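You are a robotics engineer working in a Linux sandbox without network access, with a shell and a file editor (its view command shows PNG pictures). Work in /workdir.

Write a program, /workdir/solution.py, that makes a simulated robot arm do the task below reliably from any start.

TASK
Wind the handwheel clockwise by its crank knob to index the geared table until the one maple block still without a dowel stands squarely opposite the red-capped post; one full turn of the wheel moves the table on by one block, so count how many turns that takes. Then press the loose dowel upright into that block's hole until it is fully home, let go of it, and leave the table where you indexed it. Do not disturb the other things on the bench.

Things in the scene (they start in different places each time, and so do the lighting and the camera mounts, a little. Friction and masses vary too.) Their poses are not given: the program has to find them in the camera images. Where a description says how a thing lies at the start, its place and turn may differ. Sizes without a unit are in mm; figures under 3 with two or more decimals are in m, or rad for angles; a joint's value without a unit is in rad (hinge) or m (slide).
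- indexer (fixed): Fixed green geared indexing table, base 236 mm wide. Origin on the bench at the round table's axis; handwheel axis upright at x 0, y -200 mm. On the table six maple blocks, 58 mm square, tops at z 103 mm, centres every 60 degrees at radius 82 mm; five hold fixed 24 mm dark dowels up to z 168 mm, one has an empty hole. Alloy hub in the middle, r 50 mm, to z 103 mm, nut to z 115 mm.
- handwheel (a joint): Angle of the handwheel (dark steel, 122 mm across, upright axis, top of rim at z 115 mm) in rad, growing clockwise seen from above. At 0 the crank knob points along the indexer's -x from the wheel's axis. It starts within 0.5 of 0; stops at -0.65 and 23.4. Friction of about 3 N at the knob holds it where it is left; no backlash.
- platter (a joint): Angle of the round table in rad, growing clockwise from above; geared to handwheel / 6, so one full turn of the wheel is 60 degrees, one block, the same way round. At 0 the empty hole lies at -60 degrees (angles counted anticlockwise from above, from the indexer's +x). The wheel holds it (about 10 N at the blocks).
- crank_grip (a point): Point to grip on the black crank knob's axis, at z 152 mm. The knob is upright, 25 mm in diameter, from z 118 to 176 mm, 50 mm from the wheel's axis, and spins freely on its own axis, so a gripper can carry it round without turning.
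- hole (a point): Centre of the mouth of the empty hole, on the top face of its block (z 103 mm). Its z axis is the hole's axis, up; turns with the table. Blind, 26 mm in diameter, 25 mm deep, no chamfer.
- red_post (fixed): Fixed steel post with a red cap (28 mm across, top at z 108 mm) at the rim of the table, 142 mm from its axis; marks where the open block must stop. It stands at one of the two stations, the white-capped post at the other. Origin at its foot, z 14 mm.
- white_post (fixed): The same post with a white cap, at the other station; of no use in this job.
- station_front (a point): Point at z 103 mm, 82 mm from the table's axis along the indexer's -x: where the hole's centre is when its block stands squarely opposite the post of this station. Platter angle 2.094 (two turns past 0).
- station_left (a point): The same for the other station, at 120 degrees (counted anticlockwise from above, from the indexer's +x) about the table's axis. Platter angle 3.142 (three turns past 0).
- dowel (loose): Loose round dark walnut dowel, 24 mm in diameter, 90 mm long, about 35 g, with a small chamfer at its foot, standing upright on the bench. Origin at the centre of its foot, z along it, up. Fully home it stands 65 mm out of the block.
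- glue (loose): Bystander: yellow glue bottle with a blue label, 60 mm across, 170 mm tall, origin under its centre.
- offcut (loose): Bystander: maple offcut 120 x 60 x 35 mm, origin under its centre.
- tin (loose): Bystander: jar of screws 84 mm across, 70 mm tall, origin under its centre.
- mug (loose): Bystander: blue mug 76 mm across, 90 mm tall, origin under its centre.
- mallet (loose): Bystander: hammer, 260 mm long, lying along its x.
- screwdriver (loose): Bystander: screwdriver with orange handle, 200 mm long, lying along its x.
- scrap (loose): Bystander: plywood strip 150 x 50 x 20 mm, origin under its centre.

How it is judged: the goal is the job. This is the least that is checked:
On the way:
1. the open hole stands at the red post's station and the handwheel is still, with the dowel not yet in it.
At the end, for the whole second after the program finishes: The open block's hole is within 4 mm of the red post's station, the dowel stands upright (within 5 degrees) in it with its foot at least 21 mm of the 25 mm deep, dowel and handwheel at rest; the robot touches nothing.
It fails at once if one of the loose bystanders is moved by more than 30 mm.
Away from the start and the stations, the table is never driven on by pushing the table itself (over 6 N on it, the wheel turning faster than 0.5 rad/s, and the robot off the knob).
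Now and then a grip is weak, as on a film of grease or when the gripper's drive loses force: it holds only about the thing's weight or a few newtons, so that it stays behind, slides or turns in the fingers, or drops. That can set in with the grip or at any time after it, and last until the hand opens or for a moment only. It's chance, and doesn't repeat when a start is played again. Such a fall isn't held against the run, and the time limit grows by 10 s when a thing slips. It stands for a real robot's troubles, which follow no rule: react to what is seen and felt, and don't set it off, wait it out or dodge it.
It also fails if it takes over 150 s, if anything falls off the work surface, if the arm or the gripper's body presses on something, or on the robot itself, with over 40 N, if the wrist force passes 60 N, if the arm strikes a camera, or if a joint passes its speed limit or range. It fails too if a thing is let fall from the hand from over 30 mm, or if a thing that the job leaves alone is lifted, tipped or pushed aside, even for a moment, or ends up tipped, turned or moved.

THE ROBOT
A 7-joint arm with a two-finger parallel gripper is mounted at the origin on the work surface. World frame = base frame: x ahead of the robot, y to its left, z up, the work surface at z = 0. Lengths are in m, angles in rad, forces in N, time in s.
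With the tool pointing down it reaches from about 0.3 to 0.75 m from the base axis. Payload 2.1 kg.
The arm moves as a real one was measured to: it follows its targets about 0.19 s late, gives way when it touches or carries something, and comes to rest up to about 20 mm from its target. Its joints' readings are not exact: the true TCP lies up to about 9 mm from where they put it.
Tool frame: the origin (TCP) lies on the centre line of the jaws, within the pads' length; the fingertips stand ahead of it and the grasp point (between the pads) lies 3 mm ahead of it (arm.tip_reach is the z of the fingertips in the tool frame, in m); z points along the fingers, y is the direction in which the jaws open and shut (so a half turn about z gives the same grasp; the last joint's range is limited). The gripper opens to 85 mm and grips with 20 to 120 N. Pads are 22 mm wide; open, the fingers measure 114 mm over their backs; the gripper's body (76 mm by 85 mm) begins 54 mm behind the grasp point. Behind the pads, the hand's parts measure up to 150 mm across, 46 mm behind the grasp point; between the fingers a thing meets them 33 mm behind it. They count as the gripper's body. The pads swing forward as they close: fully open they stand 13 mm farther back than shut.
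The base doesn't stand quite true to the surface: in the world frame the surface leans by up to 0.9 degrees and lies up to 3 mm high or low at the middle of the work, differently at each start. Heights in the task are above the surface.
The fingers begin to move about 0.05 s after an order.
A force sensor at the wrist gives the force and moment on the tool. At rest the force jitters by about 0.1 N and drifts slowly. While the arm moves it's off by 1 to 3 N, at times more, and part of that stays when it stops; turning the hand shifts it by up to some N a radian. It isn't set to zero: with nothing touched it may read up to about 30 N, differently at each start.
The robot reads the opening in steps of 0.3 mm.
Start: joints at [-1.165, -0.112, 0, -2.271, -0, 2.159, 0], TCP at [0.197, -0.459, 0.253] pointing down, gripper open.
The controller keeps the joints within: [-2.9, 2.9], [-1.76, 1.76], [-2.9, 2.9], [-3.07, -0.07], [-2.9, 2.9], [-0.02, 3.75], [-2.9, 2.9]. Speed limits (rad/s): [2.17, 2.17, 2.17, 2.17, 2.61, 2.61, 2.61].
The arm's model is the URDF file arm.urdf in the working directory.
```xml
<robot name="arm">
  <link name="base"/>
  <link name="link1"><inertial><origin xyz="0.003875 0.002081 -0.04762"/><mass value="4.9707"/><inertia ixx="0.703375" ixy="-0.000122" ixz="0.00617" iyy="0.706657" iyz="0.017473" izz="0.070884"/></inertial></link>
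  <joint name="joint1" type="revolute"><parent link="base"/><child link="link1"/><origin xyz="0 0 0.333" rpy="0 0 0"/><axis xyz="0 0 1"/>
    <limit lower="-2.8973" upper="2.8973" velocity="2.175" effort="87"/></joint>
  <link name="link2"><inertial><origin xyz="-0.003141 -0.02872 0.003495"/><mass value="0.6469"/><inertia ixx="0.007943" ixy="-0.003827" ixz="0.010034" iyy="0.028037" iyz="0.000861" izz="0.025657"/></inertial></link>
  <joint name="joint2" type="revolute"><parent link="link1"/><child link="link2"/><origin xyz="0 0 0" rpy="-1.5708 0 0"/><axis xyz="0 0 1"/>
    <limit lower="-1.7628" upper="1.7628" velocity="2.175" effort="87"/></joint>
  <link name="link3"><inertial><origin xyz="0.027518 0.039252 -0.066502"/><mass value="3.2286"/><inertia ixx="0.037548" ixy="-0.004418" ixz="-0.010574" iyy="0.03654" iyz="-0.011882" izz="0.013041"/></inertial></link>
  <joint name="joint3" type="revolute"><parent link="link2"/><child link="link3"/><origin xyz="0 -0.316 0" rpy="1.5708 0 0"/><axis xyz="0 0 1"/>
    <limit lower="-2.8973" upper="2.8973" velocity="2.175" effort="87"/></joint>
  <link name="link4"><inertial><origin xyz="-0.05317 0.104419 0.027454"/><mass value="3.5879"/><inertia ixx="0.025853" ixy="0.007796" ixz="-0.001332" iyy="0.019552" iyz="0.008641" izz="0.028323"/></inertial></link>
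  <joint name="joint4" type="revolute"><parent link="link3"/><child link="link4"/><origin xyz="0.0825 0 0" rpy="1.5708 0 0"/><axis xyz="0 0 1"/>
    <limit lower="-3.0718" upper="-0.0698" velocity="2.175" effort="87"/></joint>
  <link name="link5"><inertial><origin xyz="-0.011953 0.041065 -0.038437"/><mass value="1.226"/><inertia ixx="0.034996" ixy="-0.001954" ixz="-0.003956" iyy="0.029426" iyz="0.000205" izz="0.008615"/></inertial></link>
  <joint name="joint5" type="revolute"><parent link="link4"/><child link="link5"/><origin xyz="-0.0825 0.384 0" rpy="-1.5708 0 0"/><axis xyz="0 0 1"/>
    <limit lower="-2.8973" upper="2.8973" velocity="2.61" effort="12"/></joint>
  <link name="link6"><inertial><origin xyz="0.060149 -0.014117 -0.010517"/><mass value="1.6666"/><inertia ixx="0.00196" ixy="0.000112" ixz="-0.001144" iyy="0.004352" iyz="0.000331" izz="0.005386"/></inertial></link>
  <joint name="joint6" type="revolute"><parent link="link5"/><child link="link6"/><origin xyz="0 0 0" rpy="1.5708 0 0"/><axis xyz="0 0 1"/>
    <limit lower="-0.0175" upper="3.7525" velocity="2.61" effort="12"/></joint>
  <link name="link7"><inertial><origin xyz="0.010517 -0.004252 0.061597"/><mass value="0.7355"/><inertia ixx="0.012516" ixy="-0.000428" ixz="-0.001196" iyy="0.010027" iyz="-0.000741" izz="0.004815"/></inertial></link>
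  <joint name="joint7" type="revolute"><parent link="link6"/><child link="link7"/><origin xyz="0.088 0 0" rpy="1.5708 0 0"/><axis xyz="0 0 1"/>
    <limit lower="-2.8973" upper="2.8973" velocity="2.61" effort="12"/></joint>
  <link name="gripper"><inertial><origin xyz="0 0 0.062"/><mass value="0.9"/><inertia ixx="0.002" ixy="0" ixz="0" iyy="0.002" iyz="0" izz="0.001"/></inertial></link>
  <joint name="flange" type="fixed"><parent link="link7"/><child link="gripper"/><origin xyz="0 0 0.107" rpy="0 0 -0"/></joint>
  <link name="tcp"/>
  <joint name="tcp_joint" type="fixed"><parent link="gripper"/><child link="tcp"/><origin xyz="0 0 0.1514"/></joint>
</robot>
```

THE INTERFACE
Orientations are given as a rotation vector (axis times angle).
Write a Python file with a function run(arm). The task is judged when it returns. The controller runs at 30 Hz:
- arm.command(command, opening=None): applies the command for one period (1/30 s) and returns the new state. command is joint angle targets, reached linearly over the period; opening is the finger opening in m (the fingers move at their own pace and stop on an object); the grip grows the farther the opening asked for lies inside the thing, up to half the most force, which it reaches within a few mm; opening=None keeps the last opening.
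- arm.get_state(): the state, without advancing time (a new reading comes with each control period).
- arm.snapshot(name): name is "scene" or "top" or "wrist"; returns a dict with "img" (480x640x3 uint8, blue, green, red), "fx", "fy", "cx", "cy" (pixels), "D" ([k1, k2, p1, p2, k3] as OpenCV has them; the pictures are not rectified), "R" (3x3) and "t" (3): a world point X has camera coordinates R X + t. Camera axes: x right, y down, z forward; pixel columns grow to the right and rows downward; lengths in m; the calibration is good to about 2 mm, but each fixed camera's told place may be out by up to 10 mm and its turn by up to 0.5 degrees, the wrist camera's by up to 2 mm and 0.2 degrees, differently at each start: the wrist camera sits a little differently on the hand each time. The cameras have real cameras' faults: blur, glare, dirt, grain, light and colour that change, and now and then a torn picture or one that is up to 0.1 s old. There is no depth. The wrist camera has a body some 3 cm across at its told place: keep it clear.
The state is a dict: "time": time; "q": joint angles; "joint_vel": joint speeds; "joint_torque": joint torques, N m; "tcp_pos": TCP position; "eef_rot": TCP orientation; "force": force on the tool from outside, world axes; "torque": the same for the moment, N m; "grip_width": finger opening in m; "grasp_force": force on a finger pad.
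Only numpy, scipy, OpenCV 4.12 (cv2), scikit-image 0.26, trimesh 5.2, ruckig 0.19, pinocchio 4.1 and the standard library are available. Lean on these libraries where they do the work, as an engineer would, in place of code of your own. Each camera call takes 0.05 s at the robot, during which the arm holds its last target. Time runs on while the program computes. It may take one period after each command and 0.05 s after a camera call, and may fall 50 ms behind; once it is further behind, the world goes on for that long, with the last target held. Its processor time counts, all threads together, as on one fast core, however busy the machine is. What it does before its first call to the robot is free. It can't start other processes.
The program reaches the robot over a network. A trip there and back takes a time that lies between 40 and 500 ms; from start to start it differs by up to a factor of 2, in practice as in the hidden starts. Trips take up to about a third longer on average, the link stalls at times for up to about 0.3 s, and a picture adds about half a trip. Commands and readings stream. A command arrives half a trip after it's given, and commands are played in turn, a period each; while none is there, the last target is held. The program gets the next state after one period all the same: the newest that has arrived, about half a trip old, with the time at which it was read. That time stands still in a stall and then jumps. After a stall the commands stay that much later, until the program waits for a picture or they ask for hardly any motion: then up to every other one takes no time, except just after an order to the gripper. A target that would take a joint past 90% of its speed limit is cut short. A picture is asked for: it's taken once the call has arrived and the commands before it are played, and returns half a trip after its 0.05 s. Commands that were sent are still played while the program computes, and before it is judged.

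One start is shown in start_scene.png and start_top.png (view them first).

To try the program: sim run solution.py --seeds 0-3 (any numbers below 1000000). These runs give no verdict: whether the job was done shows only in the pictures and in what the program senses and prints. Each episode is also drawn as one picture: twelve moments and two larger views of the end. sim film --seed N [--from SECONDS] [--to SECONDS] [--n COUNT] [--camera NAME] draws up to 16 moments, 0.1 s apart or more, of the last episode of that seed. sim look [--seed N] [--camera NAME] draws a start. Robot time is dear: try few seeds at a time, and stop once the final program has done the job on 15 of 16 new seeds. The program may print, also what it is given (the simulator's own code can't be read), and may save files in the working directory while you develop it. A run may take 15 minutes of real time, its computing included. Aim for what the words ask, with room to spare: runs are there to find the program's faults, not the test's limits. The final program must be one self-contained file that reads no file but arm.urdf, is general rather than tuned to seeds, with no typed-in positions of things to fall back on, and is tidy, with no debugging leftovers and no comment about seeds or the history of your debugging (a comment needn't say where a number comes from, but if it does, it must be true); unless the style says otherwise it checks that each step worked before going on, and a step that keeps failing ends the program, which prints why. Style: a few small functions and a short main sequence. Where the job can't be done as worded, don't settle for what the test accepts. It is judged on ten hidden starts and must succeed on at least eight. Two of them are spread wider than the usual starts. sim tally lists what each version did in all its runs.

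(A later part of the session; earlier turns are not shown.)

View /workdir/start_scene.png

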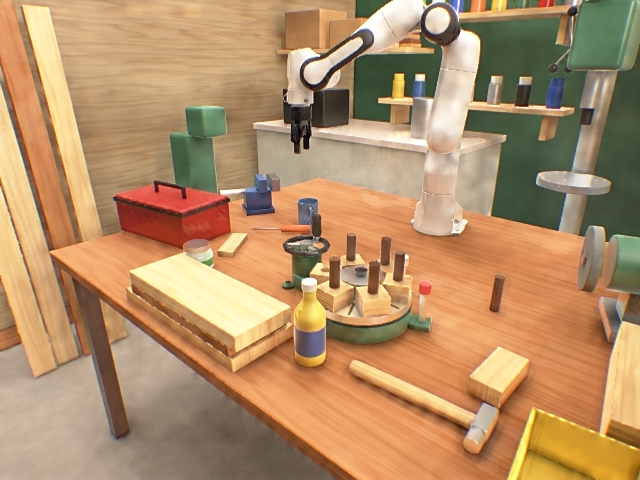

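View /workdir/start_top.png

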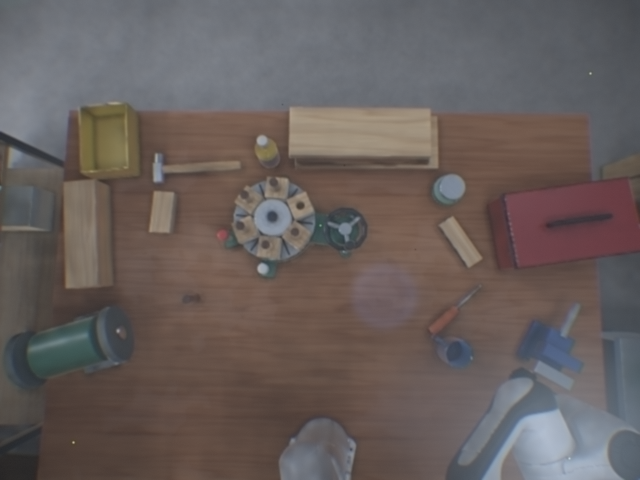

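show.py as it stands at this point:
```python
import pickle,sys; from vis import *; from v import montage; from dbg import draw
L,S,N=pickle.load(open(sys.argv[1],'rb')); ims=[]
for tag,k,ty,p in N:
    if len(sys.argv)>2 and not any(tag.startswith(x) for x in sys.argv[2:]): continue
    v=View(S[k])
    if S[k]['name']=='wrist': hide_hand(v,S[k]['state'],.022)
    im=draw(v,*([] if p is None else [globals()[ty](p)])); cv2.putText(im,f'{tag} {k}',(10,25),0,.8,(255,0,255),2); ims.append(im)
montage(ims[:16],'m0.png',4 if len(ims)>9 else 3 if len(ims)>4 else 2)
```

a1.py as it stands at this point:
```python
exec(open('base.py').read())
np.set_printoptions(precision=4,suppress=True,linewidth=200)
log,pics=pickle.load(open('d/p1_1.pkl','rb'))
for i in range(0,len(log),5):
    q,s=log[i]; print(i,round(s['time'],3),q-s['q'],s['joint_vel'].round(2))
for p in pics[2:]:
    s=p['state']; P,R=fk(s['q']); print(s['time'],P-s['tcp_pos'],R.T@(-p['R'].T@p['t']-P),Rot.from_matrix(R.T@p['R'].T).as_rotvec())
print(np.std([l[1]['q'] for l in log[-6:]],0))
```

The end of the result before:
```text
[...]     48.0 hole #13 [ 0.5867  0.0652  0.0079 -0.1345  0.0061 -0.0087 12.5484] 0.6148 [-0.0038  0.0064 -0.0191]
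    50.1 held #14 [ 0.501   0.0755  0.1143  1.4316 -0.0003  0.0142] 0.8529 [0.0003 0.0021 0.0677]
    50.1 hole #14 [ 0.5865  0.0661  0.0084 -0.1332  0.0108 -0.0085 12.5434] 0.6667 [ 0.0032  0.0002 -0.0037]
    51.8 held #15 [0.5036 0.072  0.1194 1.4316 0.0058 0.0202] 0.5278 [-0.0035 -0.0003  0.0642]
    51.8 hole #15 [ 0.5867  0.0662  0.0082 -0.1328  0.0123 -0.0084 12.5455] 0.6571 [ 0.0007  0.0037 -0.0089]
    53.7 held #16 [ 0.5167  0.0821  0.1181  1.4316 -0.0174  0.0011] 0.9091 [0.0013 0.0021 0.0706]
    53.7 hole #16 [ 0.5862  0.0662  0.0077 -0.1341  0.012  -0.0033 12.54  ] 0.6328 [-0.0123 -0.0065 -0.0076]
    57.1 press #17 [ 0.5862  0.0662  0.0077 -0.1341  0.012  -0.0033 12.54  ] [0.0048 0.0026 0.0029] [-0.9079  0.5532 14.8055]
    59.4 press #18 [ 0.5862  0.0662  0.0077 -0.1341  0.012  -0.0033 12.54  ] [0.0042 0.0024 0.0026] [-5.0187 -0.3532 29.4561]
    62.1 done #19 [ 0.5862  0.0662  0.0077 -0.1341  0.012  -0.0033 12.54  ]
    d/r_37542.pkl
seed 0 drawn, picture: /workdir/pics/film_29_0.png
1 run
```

```bash
cd /workdir; python show.py d/r_37542.pkl; cat > a7.py <<'E'
import pickle,sys,numpy as np
np.set_printoptions(precision=4,suppress=True,linewidth=220)
L,S,N=pickle.load(open(sys.argv[1],'rb')); a,b,k=map(float,sys.argv[2:5])
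for q,o,s in [l for l in L if a<l[2]['time']<b][::int(k)]: print('%.2f'%s['time'],q,s['q'],s['tcp_pos'],s['force'].round(1),round(s['grip_width'],4),round(s['grasp_force']))
E
python a7.py d/r_37542.pkl 47 54 4
```

View /workdir/m0.png

```text
47.02 [ 0.1289 -0.0105  0.     -2.2846 -0.0127  2.267  -1.3116] [ 0.1772 -0.2074 -0.0021 -2.5017  0.002   2.32   -1.2541] [0.4457 0.0792 0.2108] [  2.4   7.3 -15.8] 0.0226 59
47.20 [ 0.1289 -0.0105  0.     -2.2846 -0.0127  2.267  -1.3116] [ 0.1537 -0.1281 -0.0021 -2.4218  0.002   2.3137 -1.2806] [0.4716 0.0724 0.2082] [  4.7   7.3 -17.1] 0.0226 59
47.33 [ 0.1289 -0.0105  0.     -2.2846 -0.0127  2.267  -1.3116] [ 0.1413 -0.0667 -0.0021 -2.3616  0.002   2.3088 -1.294 ] [0.4903 0.069  0.204 ] [  5.6   7.8 -16.1] 0.0226 59
47.44 [ 0.1289 -0.0105  0.     -2.2846 -0.0127  2.267  -1.3116] [ 0.1365 -0.0313 -0.0021 -2.3281  0.002   2.3054 -1.2991] [0.5001 0.0679 0.2005] [  5.1   7.8 -15.8] 0.0226 59
48.28 [ 0.1426 -0.0077  0.     -2.3067 -0.013   2.2913 -1.2916] [ 0.1354 -0.0078 -0.0021 -2.3041  0.002   2.2986 -1.3005] [0.5061 0.0682 0.1984] [  3.8   7.7 -16.1] 0.0226 59
48.42 [ 0.1439 -0.0064  0.     -2.3152 -0.0132  2.3191 -1.2759] [ 0.1354 -0.0079 -0.0021 -2.3041  0.002   2.2986 -1.3006] [0.5061 0.0682 0.1984] [  3.9   7.7 -16.1] 0.0226 59
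48.56 [ 0.1473 -0.003   0.     -2.3202 -0.0137  2.327  -1.2719] [ 0.1354 -0.0079 -0.0021 -2.3041  0.002   2.2986 -1.3006] [0.5061 0.0681 0.1984] [  3.9   7.8 -16. ] 0.0226 59
48.65 [ 0.1516  0.0014  0.     -2.3262 -0.0143  2.3367 -1.267 ] [ 0.1355 -0.0077 -0.0021 -2.3041  0.002   2.2987 -1.3006] [0.5061 0.0682 0.1983] [  4.1   7.4 -15.6] 0.0226 59
48.82 [ 0.155   0.0051  0.     -2.331  -0.0148  2.3445 -1.263 ] [ 0.1378 -0.0031 -0.0021 -2.3052  0.002   2.2986 -1.3006] [0.5048 0.0692 0.1955] [  3.7   7.6 -16.5] 0.0226 59
48.96 [ 0.1564  0.0066  0.     -2.3328 -0.015   2.3476 -1.2614] [ 0.1403  0.0017 -0.0021 -2.3057  0.002   2.2986 -1.3005] [0.5038 0.0704 0.1928] [  4.5   7.4 -15.9] 0.0226 59
49.09 [ 0.1565  0.0067  0.     -2.3329 -0.015   2.3478 -1.2613] [ 0.1431  0.0055 -0.0021 -2.3077  0.002   2.3    -1.3005] [0.5025 0.0716 0.1902] [  4.2   7.1 -15.6] 0.0226 59
49.23 [ 0.1565  0.0067  0.     -2.3329 -0.015   2.3478 -1.2613] [ 0.1462  0.009  -0.0021 -2.3117  0.002   2.306  -1.2994] [0.5015 0.073  0.1873] [  3.4   8.5 -16.2] 0.0226 59
49.35 [ 0.1565  0.0067  0.     -2.3329 -0.015   2.3478 -1.2613] [ 0.1488  0.012  -0.0021 -2.3151  0.002   2.3117 -1.2972] [0.5007 0.0743 0.1848] [  4.    8.3 -15.8] 0.0226 59
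49.49 [ 0.1565  0.0067  0.     -2.3329 -0.015   2.3478 -1.2613] [ 0.151   0.0145 -0.0021 -2.3179  0.002   2.3163 -1.2952] [0.5001 0.0753 0.1827] [  3.8   7.6 -16. ] 0.0226 59
50.22 [ 0.1562  0.0045  0.     -2.333  -0.015   2.3479 -1.2636] [ 0.1516  0.0155 -0.0021 -2.3185  0.002   2.3176 -1.2947] [0.5    0.0756 0.1821] [  4.    7.8 -16.1] 0.0226 59
50.43 [ 0.1496  0.0035  0.     -2.3336 -0.0154  2.3511 -1.261 ] [ 0.1516  0.0155 -0.0021 -2.3185  0.002   2.3176 -1.2947] [0.5    0.0756 0.182 ] [  4.    7.7 -16.1] 0.0226 59
50.55 [ 0.145   0.0015  0.     -2.3348 -0.0163  2.3578 -1.2554] [ 0.1516  0.0155 -0.0021 -2.3185  0.002   2.3176 -1.2947] [0.5    0.0756 0.1821] [  4.    7.8 -16.1] 0.0226 59
50.64 [ 0.145   0.0002  0.     -2.3357 -0.0169  2.3622 -1.2517] [ 0.1516  0.0155 -0.0021 -2.3185  0.002   2.3175 -1.2947] [0.5    0.0756 0.1821] [  4.1   7.8 -16.1] 0.0226 59
50.73 [ 0.145   0.0001  0.     -2.3358 -0.017   2.3626 -1.2513] [ 0.1516  0.0155 -0.0021 -2.3185  0.002   2.3179 -1.2947] [0.5001 0.0756 0.1821] [  4.    7.8 -15.9] 0.0226 59
50.92 [ 0.145   0.0001  0.     -2.3358 -0.017   2.3626 -1.2513] [ 0.1516  0.0155 -0.0021 -2.3185  0.002   2.3219 -1.2913] [0.5011 0.0757 0.1824] [  3.5   7.8 -16.1] 0.0226 59
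51.08 [ 0.145   0.0001  0.     -2.3358 -0.017   2.3626 -1.2513] [ 0.1504  0.0155 -0.0021 -2.3185  0.002   2.3288 -1.285 ] [0.5029 0.0754 0.183 ] [  3.7   7.6 -16.2] 0.0226 59
51.23 [ 0.145   0.0001  0.     -2.3358 -0.017   2.3626 -1.2513] [ 0.1498  0.0155 -0.0021 -2.3184  0.002   2.3322 -1.2821] [0.5039 0.0752 0.1834] [  4.1   8.  -16. ] 0.0226 59
52.06 [ 0.1547  0.0121  0.     -2.3325 -0.017   2.3627 -1.2513] [ 0.1497  0.0155 -0.0021 -2.3185  0.002   2.3343 -1.2798] [0.5044 0.0753 0.1835] [  3.9   8.  -16.1] 0.0226 59
52.19 [ 0.156   0.0171  0.     -2.2985 -0.0173  2.3637 -1.2507] [ 0.1497  0.0155 -0.0021 -2.3185  0.002   2.3343 -1.2798] [0.5044 0.0752 0.1835] [  3.9   7.9 -16.1] 0.0226 59
52.33 [ 0.1591  0.0207  0.     -2.2975 -0.0182  2.3662 -1.2494] [ 0.1497  0.0155 -0.0021 -2.3185  0.002   2.3344 -1.2798] [0.5044 0.0752 0.1835] [  3.9   7.9 -16.2] 0.0226 59
52.46 [ 0.1616  0.0235  0.     -2.2968 -0.0188  2.3681 -1.2483] [ 0.1497  0.0155 -0.0021 -2.3185  0.002   2.3344 -1.2797] [0.5044 0.0752 0.1835] [  4.    7.9 -16. ] 0.0226 59
52.57 [ 0.162   0.024   0.     -2.2966 -0.0189  2.3684 -1.2482] [ 0.1498  0.016  -0.0021 -2.3186  0.002   2.3373 -1.2798] [0.5051 0.0754 0.1835] [  3.3   7.3 -16.6] 0.0226 59
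52.67 [ 0.162   0.024   0.     -2.2966 -0.0189  2.3684 -1.2482] [ 0.1507  0.016  -0.0021 -2.3141  0.002   2.3469 -1.2798] [0.5095 0.0765 0.1862] [  4.6   7.8 -16.5] 0.0226 59
52.85 [ 0.162   0.024   0.     -2.2966 -0.0189  2.3684 -1.2482] [ 0.1541  0.016  -0.0021 -2.3074  0.002   2.3483 -1.2798] [0.5126 0.0788 0.1892] [  4.6   7.9 -15.8] 0.0226 59
52.98 [ 0.162   0.024   0.     -2.2966 -0.0189  2.3684 -1.2482] [ 0.1568  0.0163 -0.0021 -2.3072  0.002   2.3492 -1.2798] [0.5127 0.0802 0.1892] [  3.9   7.6 -15.8] 0.0226 59
53.84 [ 0.162   0.024   0.     -2.2966 -0.0189  2.3684 -1.2488] [ 0.1577  0.0177 -0.0021 -2.3073  0.002   2.3501 -1.2798] [0.5126 0.0807 0.1886] [  4.    7.8 -16. ] 0.0226 59
53.96 [ 0.1527  0.0014  0.     -2.3254 -0.019   2.3195 -1.2807] [ 0.1577  0.0177 -0.0021 -2.3072  0.002   2.3501 -1.2797] [0.5126 0.0807 0.1886] [  3.9   7.8 -16. ] 0.0226 59
```

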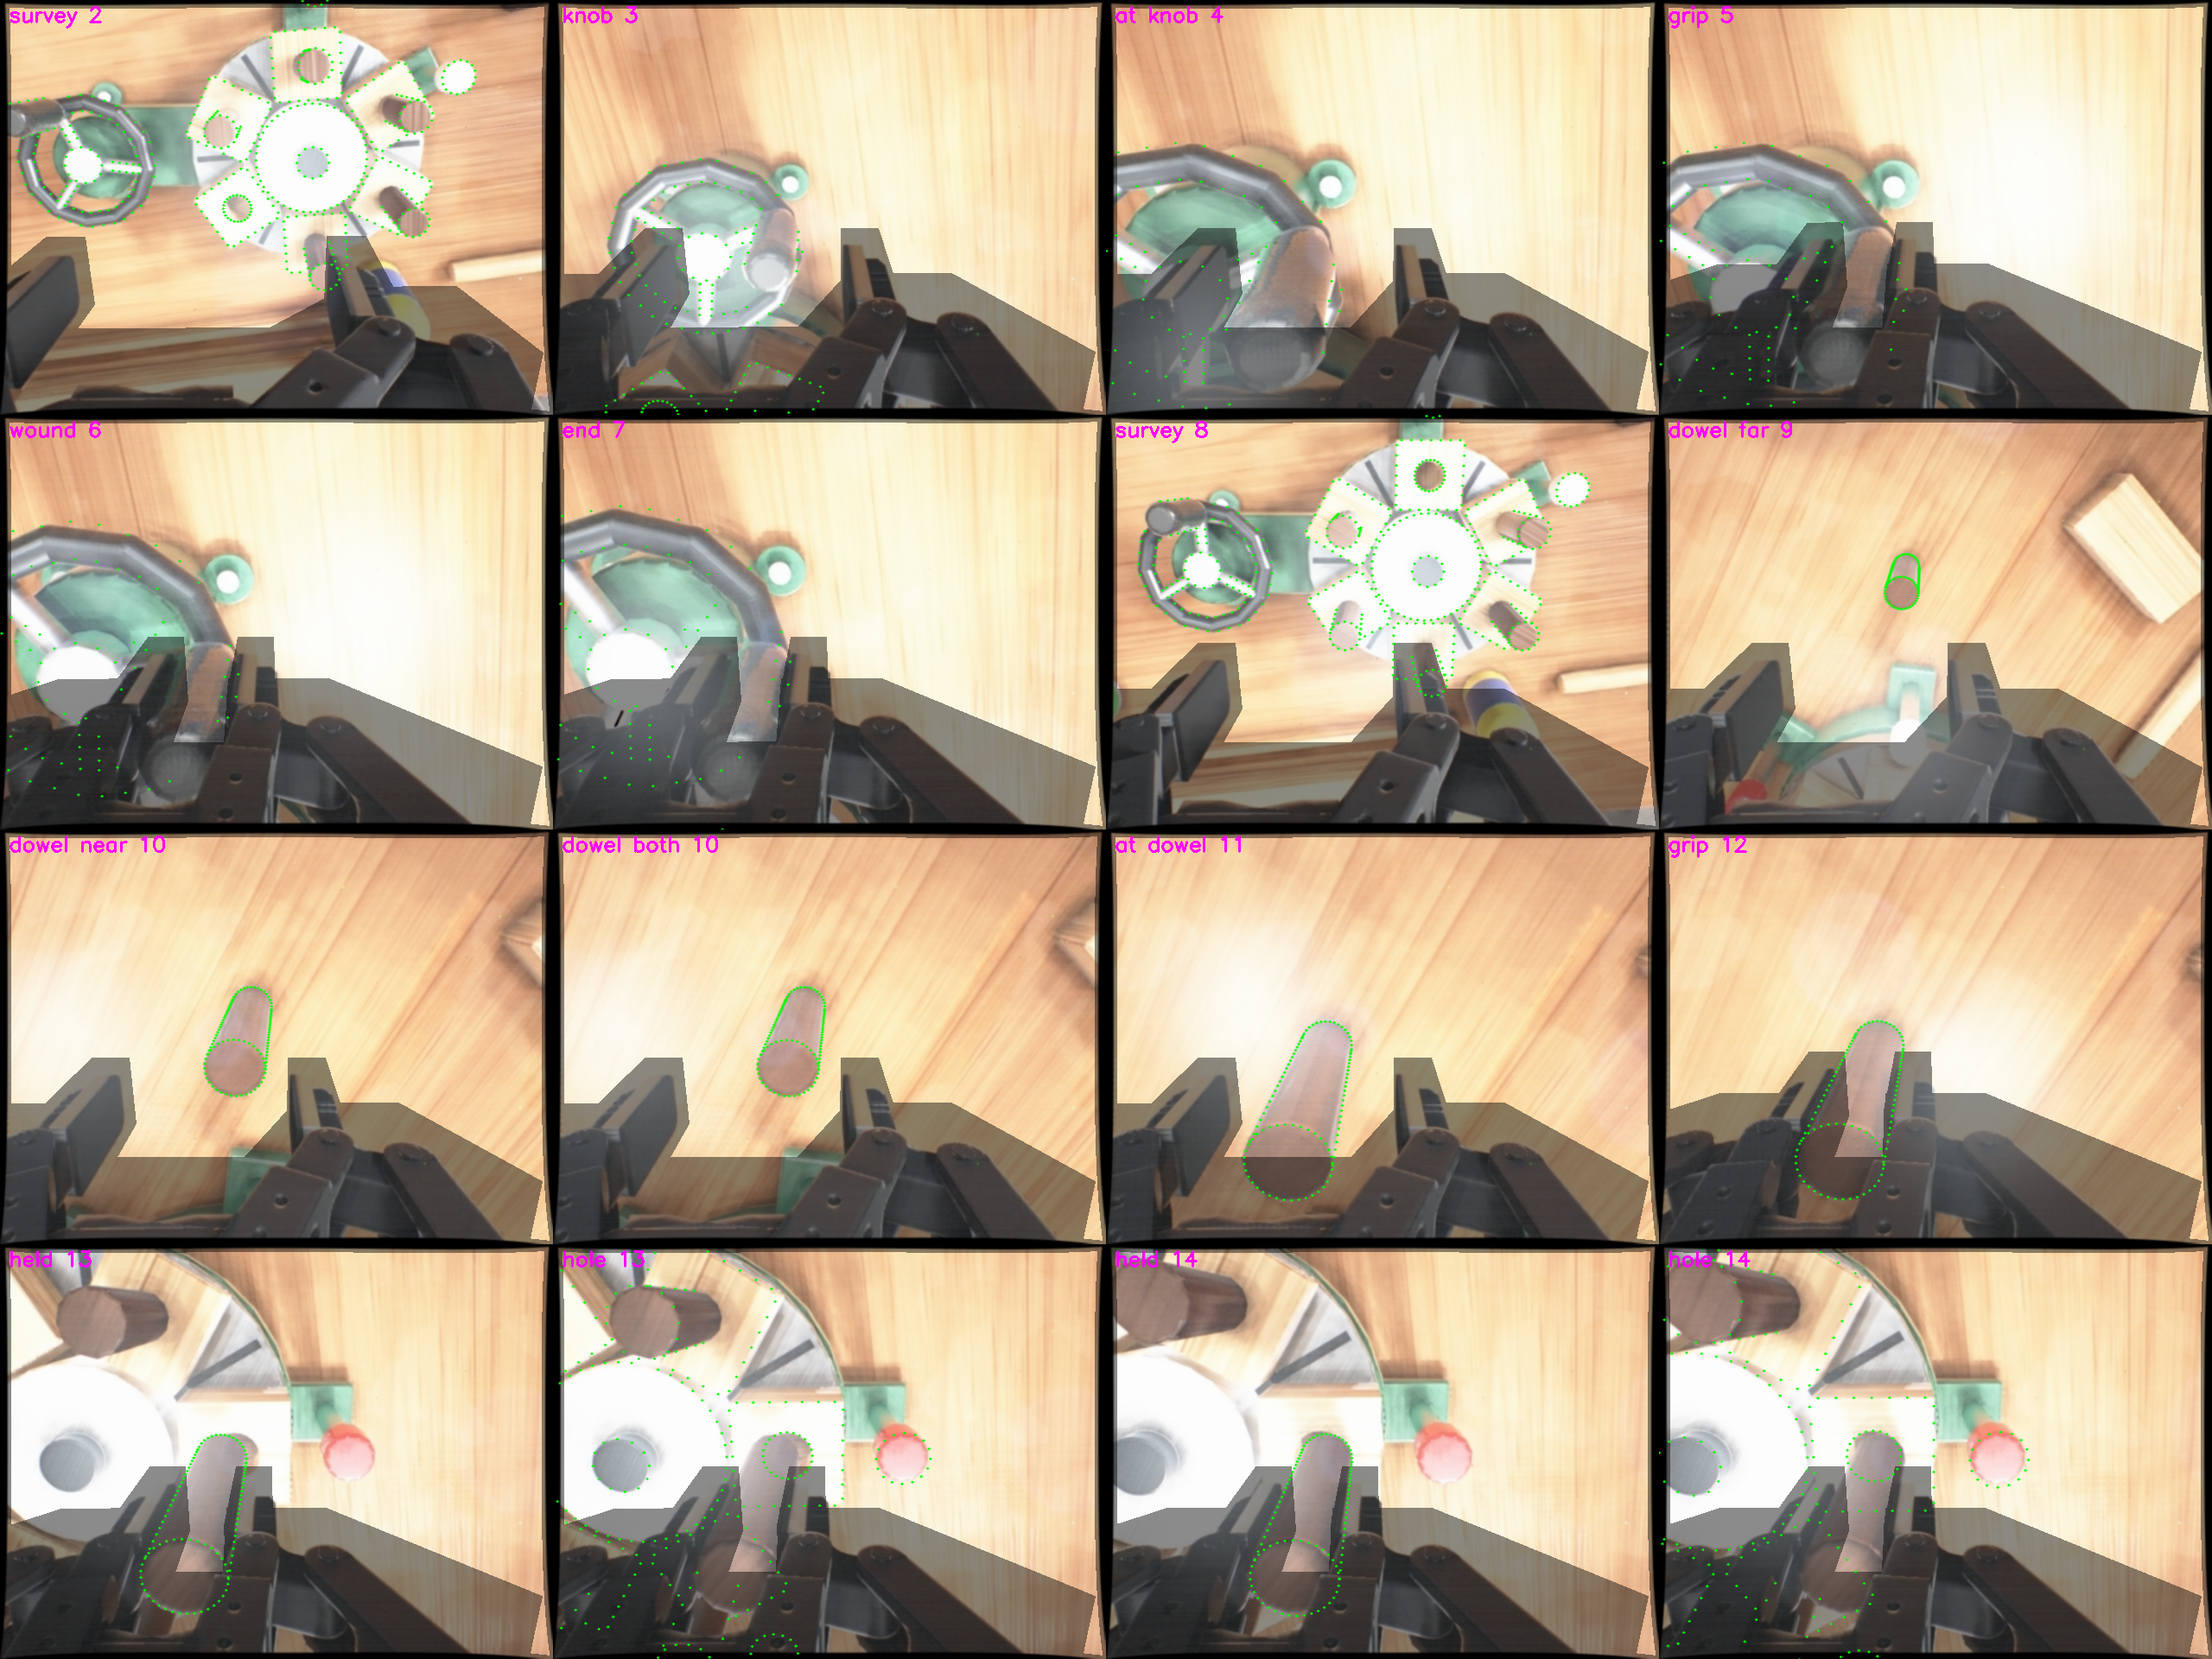

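```bash
cd /workdir; cat > a8.py <<'E'
exec(open('base.py').read())
from scipy.optimize import least_squares
np.set_printoptions(precision=3,suppress=True,linewidth=220)
def rest(L):
    out=[]
    for i in range(1,len(L)):
        s=L[i][-1]
        if s['time']-L[i-1][-1]['time']>0.36 and np.abs(s['joint_vel']).max()<0.02: out.append((L[i-1][0],s))
    return out
rows=[]
for f in ['d/p1_0.pkl','d/p1_1.pkl','d/p1_2.pkl','d/r_37542.pkl']:
    L=pickle.load(open(f,'rb'))[0]
    r=rest(L)
    if 'p1' in f: r+=[(L[i][0],L[i][-1]) for i in range(len(L)-1,380,-33)]
    for q,s in r:
        t=s['joint_torque']-pin.computeGeneralizedGravity(M,DATA,s['q'])
        if f!='d/p1_0.pkl' and f!='d/p1_1.pkl': print('%.1f'%s['time'],(q-s['q'])*1000,t)
        rows.append((s['q'],q-s['q'],t,s['time'],f))
def Kmat(q,x,off=0.1514):
    J=jac(q); p,R=fk(q); J=J.copy(); J[:3]+=pin.skew(R[:,2]*x[9])@J[3:]
    return np.diag(x[:7])+J.T@np.diag([x[7]]*3+[x[8]]*3)@J
x0=np.array([40,30,50,25,35,25,10,400,15,0.1514])
for q,e,t,tt,f in rows[-30:]: print('%.1f'%tt,Kmat(q,x0)@e,Kmat(q,x0*[1,1,1,1,1,1,1,750/400,1,1])@e)
r=least_squares(lambda x:np.concatenate([Kmat(q,x)@e-t-x[10:] for q,e,t,_,_ in rows]),np.r_[x0,np.zeros(7)],loss='soft_l1',f_scale=.1); print(r.x,r.fun.reshape(-1,7).std(0))
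E
python a8.py
```

```text
5.2 [  7.005  10.873  -5.67   28.275   0.004 -33.783 -13.402] [ 0.432 -0.187 -0.273  1.657 -0.018 -0.807 -0.451]
8.4 [  8.443   8.524  -5.695  27.775   0.004 -34.425  23.899] [ 0.112 -0.676 -0.52   1.591  0.134 -0.856  0.456]
11.7 [  8.443 -11.878  -5.678 -16.878  -0.025  24.835  23.811] [ 0.102 -0.921 -0.511 -0.228  0.16   0.819  0.448]
15.5 [  7.277   8.6    -5.698  28.077  -0.014 -35.267  23.162] [-0.049 -0.656 -0.591  1.539  0.153 -0.863  0.462]
22.0 [ -3.141   9.262  -0.383  28.991  -0.024 -35.534  12.803] [-1.112 -0.642 -0.932  1.567  0.062 -0.844  0.278]
20.9 [ -1.4     9.293  -1.617  28.961   0.018 -35.581  14.503] [-0.968 -0.644 -0.93   1.571  0.075 -0.863  0.308]
19.8 [  0.333   9.354  -2.782  29.022  -0.036 -35.593  16.184] [-0.846 -0.656 -0.948  1.559  0.091 -0.854  0.343]
18.7 [  2.054   9.257  -3.977  28.908  -0.005 -35.572  17.932] [-0.7   -0.636 -0.949  1.548  0.096 -0.847  0.378]
17.6 [  3.756   9.253  -5.199  28.842  -0.002 -35.521  19.646] [-0.579 -0.624 -0.947  1.57   0.111 -0.854  0.412]
16.5 [  5.51    9.263  -5.646  28.789  -0.005 -35.479  21.371] [-0.345 -0.624 -0.814  1.56   0.124 -0.846  0.439]
6.8 [  1.451   7.022  -3.445  26.654 -11.676 -34.61  -13.586] [-0.426 -0.775 -0.654  1.581 -0.691 -0.845 -0.461]
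10.9 [ -2.317 -11.864   2.721 -15.75  -10.223  30.619 -10.637] [-0.13  -1.077  0.107  0.129 -0.604  1.147 -0.46 ]
13.8 [  2.899 -12.555   2.708 -15.467 -10.239  29.478  29.139] [ 0.213 -1.224  0.266  0.154 -0.248  1.145  0.422]
15.5 [  2.502 -13.381   2.373 -15.105 -10.262  12.198  28.915] [ 0.11  -0.792  0.162 -0.455 -0.237  0.372  0.438]
26.6 [ 14.812 -38.539   3.172 -25.823  -7.145  20.566  35.968] [ 2.096 -3.845  1.684  0.885 -0.125  1.16   0.45 ]
28.4 [ 16.562 -23.814   3.177 -14.83   -7.121  20.936  36.985] [ 2.352 -2.722  1.884  1.035 -0.129  1.151  0.446]
33.4 [  2.404  10.625   1.344  29.929  -5.627 -35.026  25.276] [-0.087 -0.498 -0.11   1.627 -0.147 -0.853  0.466]
36.3 [ 1.387  7.411 -3.078 13.522 -5.811 14.479 23.064] [-0.747 -0.757 -0.949  1.661 -0.12   0.992  0.462]
38.5 [ -5.854 -16.226  -0.332  -8.769  -7.735  17.192 -15.111] [-1.026 -2.356 -0.764  1.01  -0.504  0.984 -0.449]
40.7 [  3.938  -3.496  -0.337   2.219  21.106  15.462 -15.481] [ 0.303 -1.406  0.274  1.198  0.811  0.933 -0.277]
42.3 [  3.926  -3.293  -0.341   1.254  21.119  15.38  -15.48 ] [ 0.299 -1.27   0.27   1.016  0.803  0.87  -0.28 ]
48.2 [ -6.52   -2.668   2.159  19.562 -14.77  -31.578 -11.041] [-0.753 -1.287 -0.371  1.707 -0.831 -0.606 -0.461]
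50.2 [  4.891  -8.812   2.148 -14.462 -16.992  30.279  33.399] [ 0.382 -0.774  0.288 -0.122 -0.568  1.076  0.45 ]
52.0 [ -4.745 -15.408   2.14  -17.305 -18.94   28.249  28.479] [-1.036 -1.43  -0.739  0.024 -0.643  1.079  0.461]
53.8 [  4.25    6.298   2.132  10.614 -20.922  18.309  31.654] [ 0.361 -0.685  0.303  1.598 -0.764  1.091  0.376]
57.1 [ -9.84   11.007   2.123 -45.303  -9.738  53.209 -13.5  ] [-1.241  4.386 -0.73  -5.728 -0.57   0.183 -0.432]
59.4 [ -7.278  63.08    2.113 -47.162  14.294  95.244 -13.607] [-1.038 10.642 -0.646 -9.32   0.609  0.394 -0.193]
19.4 [-0.46  -0.482 -0.742  1.672  0.099 -0.825  0.477] [-0.677 -1.376 -0.954  2.7    0.077 -0.556  0.477]
18.3 [-0.335 -0.537 -0.753  1.667  0.115 -0.824  0.512] [-0.49  -1.458 -0.903  2.703  0.099 -0.558  0.512]
17.2 [-0.105 -0.491 -0.622  1.658  0.136 -0.826  0.537] [-0.113 -1.384 -0.629  2.683  0.135 -0.56   0.537]
5.2 [ 0.574 -0.278 -0.011  1.691 -0.024 -0.788 -0.361] [ 0.632 -1.022  0.051  2.767 -0.014 -0.524 -0.361]
8.4 [ 0.343 -0.635 -0.275  1.624  0.138 -0.823  0.556] [ 0.625 -1.614  0.01   2.636  0.179 -0.591  0.556]
11.7 [ 0.367 -0.934 -0.256 -0.141  0.172  0.857  0.554] [ 0.669 -1.179  0.044 -0.156  0.203  0.804  0.554]
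15.5 [ 0.193 -0.566 -0.386  1.64   0.159 -0.821  0.555] [ 0.39  -1.495 -0.192  2.669  0.178 -0.56   0.555]
22.0 [-0.861 -0.55  -0.739  1.662  0.055 -0.824  0.373] [-1.29  -1.482 -1.156  2.689  0.013 -0.56   0.373]
20.9 [-0.732 -0.538 -0.744  1.656  0.071 -0.827  0.408] [-1.094 -1.461 -1.096  2.68   0.036 -0.564  0.408]
19.8 [-0.596 -0.532 -0.738  1.661  0.083 -0.826  0.441] [-0.884 -1.451 -1.019  2.689  0.055 -0.561  0.441]
18.7 [-0.468 -0.535 -0.741  1.661  0.1   -0.825  0.477] [-0.689 -1.456 -0.957  2.69   0.078 -0.561  0.477]
17.6 [-0.349 -0.528 -0.754  1.658  0.114 -0.824  0.512] [-0.51  -1.443 -0.91   2.686  0.098 -0.56   0.512]
16.5 [-0.107 -0.52  -0.608  1.654  0.135 -0.824  0.536] [-0.111 -1.429 -0.612  2.682  0.135 -0.559  0.536]
6.8 [-0.175 -0.776 -0.406  1.624 -0.697 -0.833 -0.359] [-0.574 -1.835 -0.806  2.659 -0.752 -0.608 -0.359]
10.9 [ 0.118 -1.19   0.345  0.201 -0.604  1.17  -0.355] [ 0.08  -1.57   0.307  0.371 -0.607  1.172 -0.355]
13.8 [ 0.479 -1.356  0.487  0.265 -0.243  1.165  0.534] [ 1.006 -1.863  1.013  0.486 -0.232  1.191  0.534]
15.5 [ 0.38  -0.936  0.387 -0.341 -0.238  0.388  0.538] [ 0.84  -1.266  0.847 -0.448 -0.23   0.324  0.538]
26.6 [ 2.368 -3.998  1.927  1.018 -0.124  1.188  0.553] [ 4.088 -6.046  3.646  2.035 -0.094  1.339  0.553]
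28.4 [ 2.635 -2.866  2.125  1.155 -0.128  1.176  0.552] [ 4.517 -4.354  4.008  2.096 -0.095  1.354  0.552]
33.4 [ 0.162 -0.485  0.133  1.645 -0.144 -0.833  0.555] [ 0.485 -1.392  0.457  2.634 -0.099 -0.589  0.555]
36.3 [-0.525 -0.678 -0.734  1.785 -0.115  1.019  0.556] [-0.748 -1.193 -0.957  2.779 -0.133  1.323  0.556]
38.5 [-0.777 -2.371 -0.577  1.219 -0.496  1.02  -0.369] [-1.446 -3.696 -1.244  2.154 -0.507  1.214 -0.369]
40.7 [ 0.576 -1.465  0.462  1.422  0.81   0.973 -0.18 ] [ 0.919 -2.378  0.807  2.34   0.802  1.209 -0.18 ]
42.3 [ 0.574 -1.317  0.46   1.248  0.81   0.919 -0.179] [ 0.916 -2.123  0.804  2.052  0.803  1.125 -0.179]
48.2 [-0.53  -1.35  -0.16   1.846 -0.827 -0.578 -0.359] [-0.982 -2.585 -0.612  3.156 -0.846 -0.27  -0.359]
50.2 [ 0.636 -0.837  0.545  0.017 -0.557  1.106  0.556] [ 1.214 -1.016  1.123  0.026 -0.536  1.088  0.556]
52.0 [-0.796 -1.477 -0.503  0.172 -0.635  1.105  0.555] [-1.091 -2.019 -0.797  0.355 -0.644  1.108  0.555]
53.8 [ 0.62  -0.742  0.553  1.75  -0.761  1.122  0.475] [ 1.158 -1.261  1.09   2.753 -0.746  1.407  0.475]
57.1 [-0.995  4.358 -0.495 -5.617 -0.569  0.208 -0.328] [-1.69   7.84  -1.191 -9.5   -0.588 -0.732 -0.328]
59.4 [-0.799 10.645 -0.403 -9.222  0.611  0.41  -0.109] [ -1.221  18.107  -0.825 -16.063   0.601  -1.119  -0.109]
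[ 39.644  27.812  46.926  25.572  35.374  25.238  10.333 400.264  14.416   0.15    0.238  -0.025   0.221   0.097  -0.002   0.023   0.096] [0.074 0.17  0.069 0.053 0.007 0.017 0.008]
```

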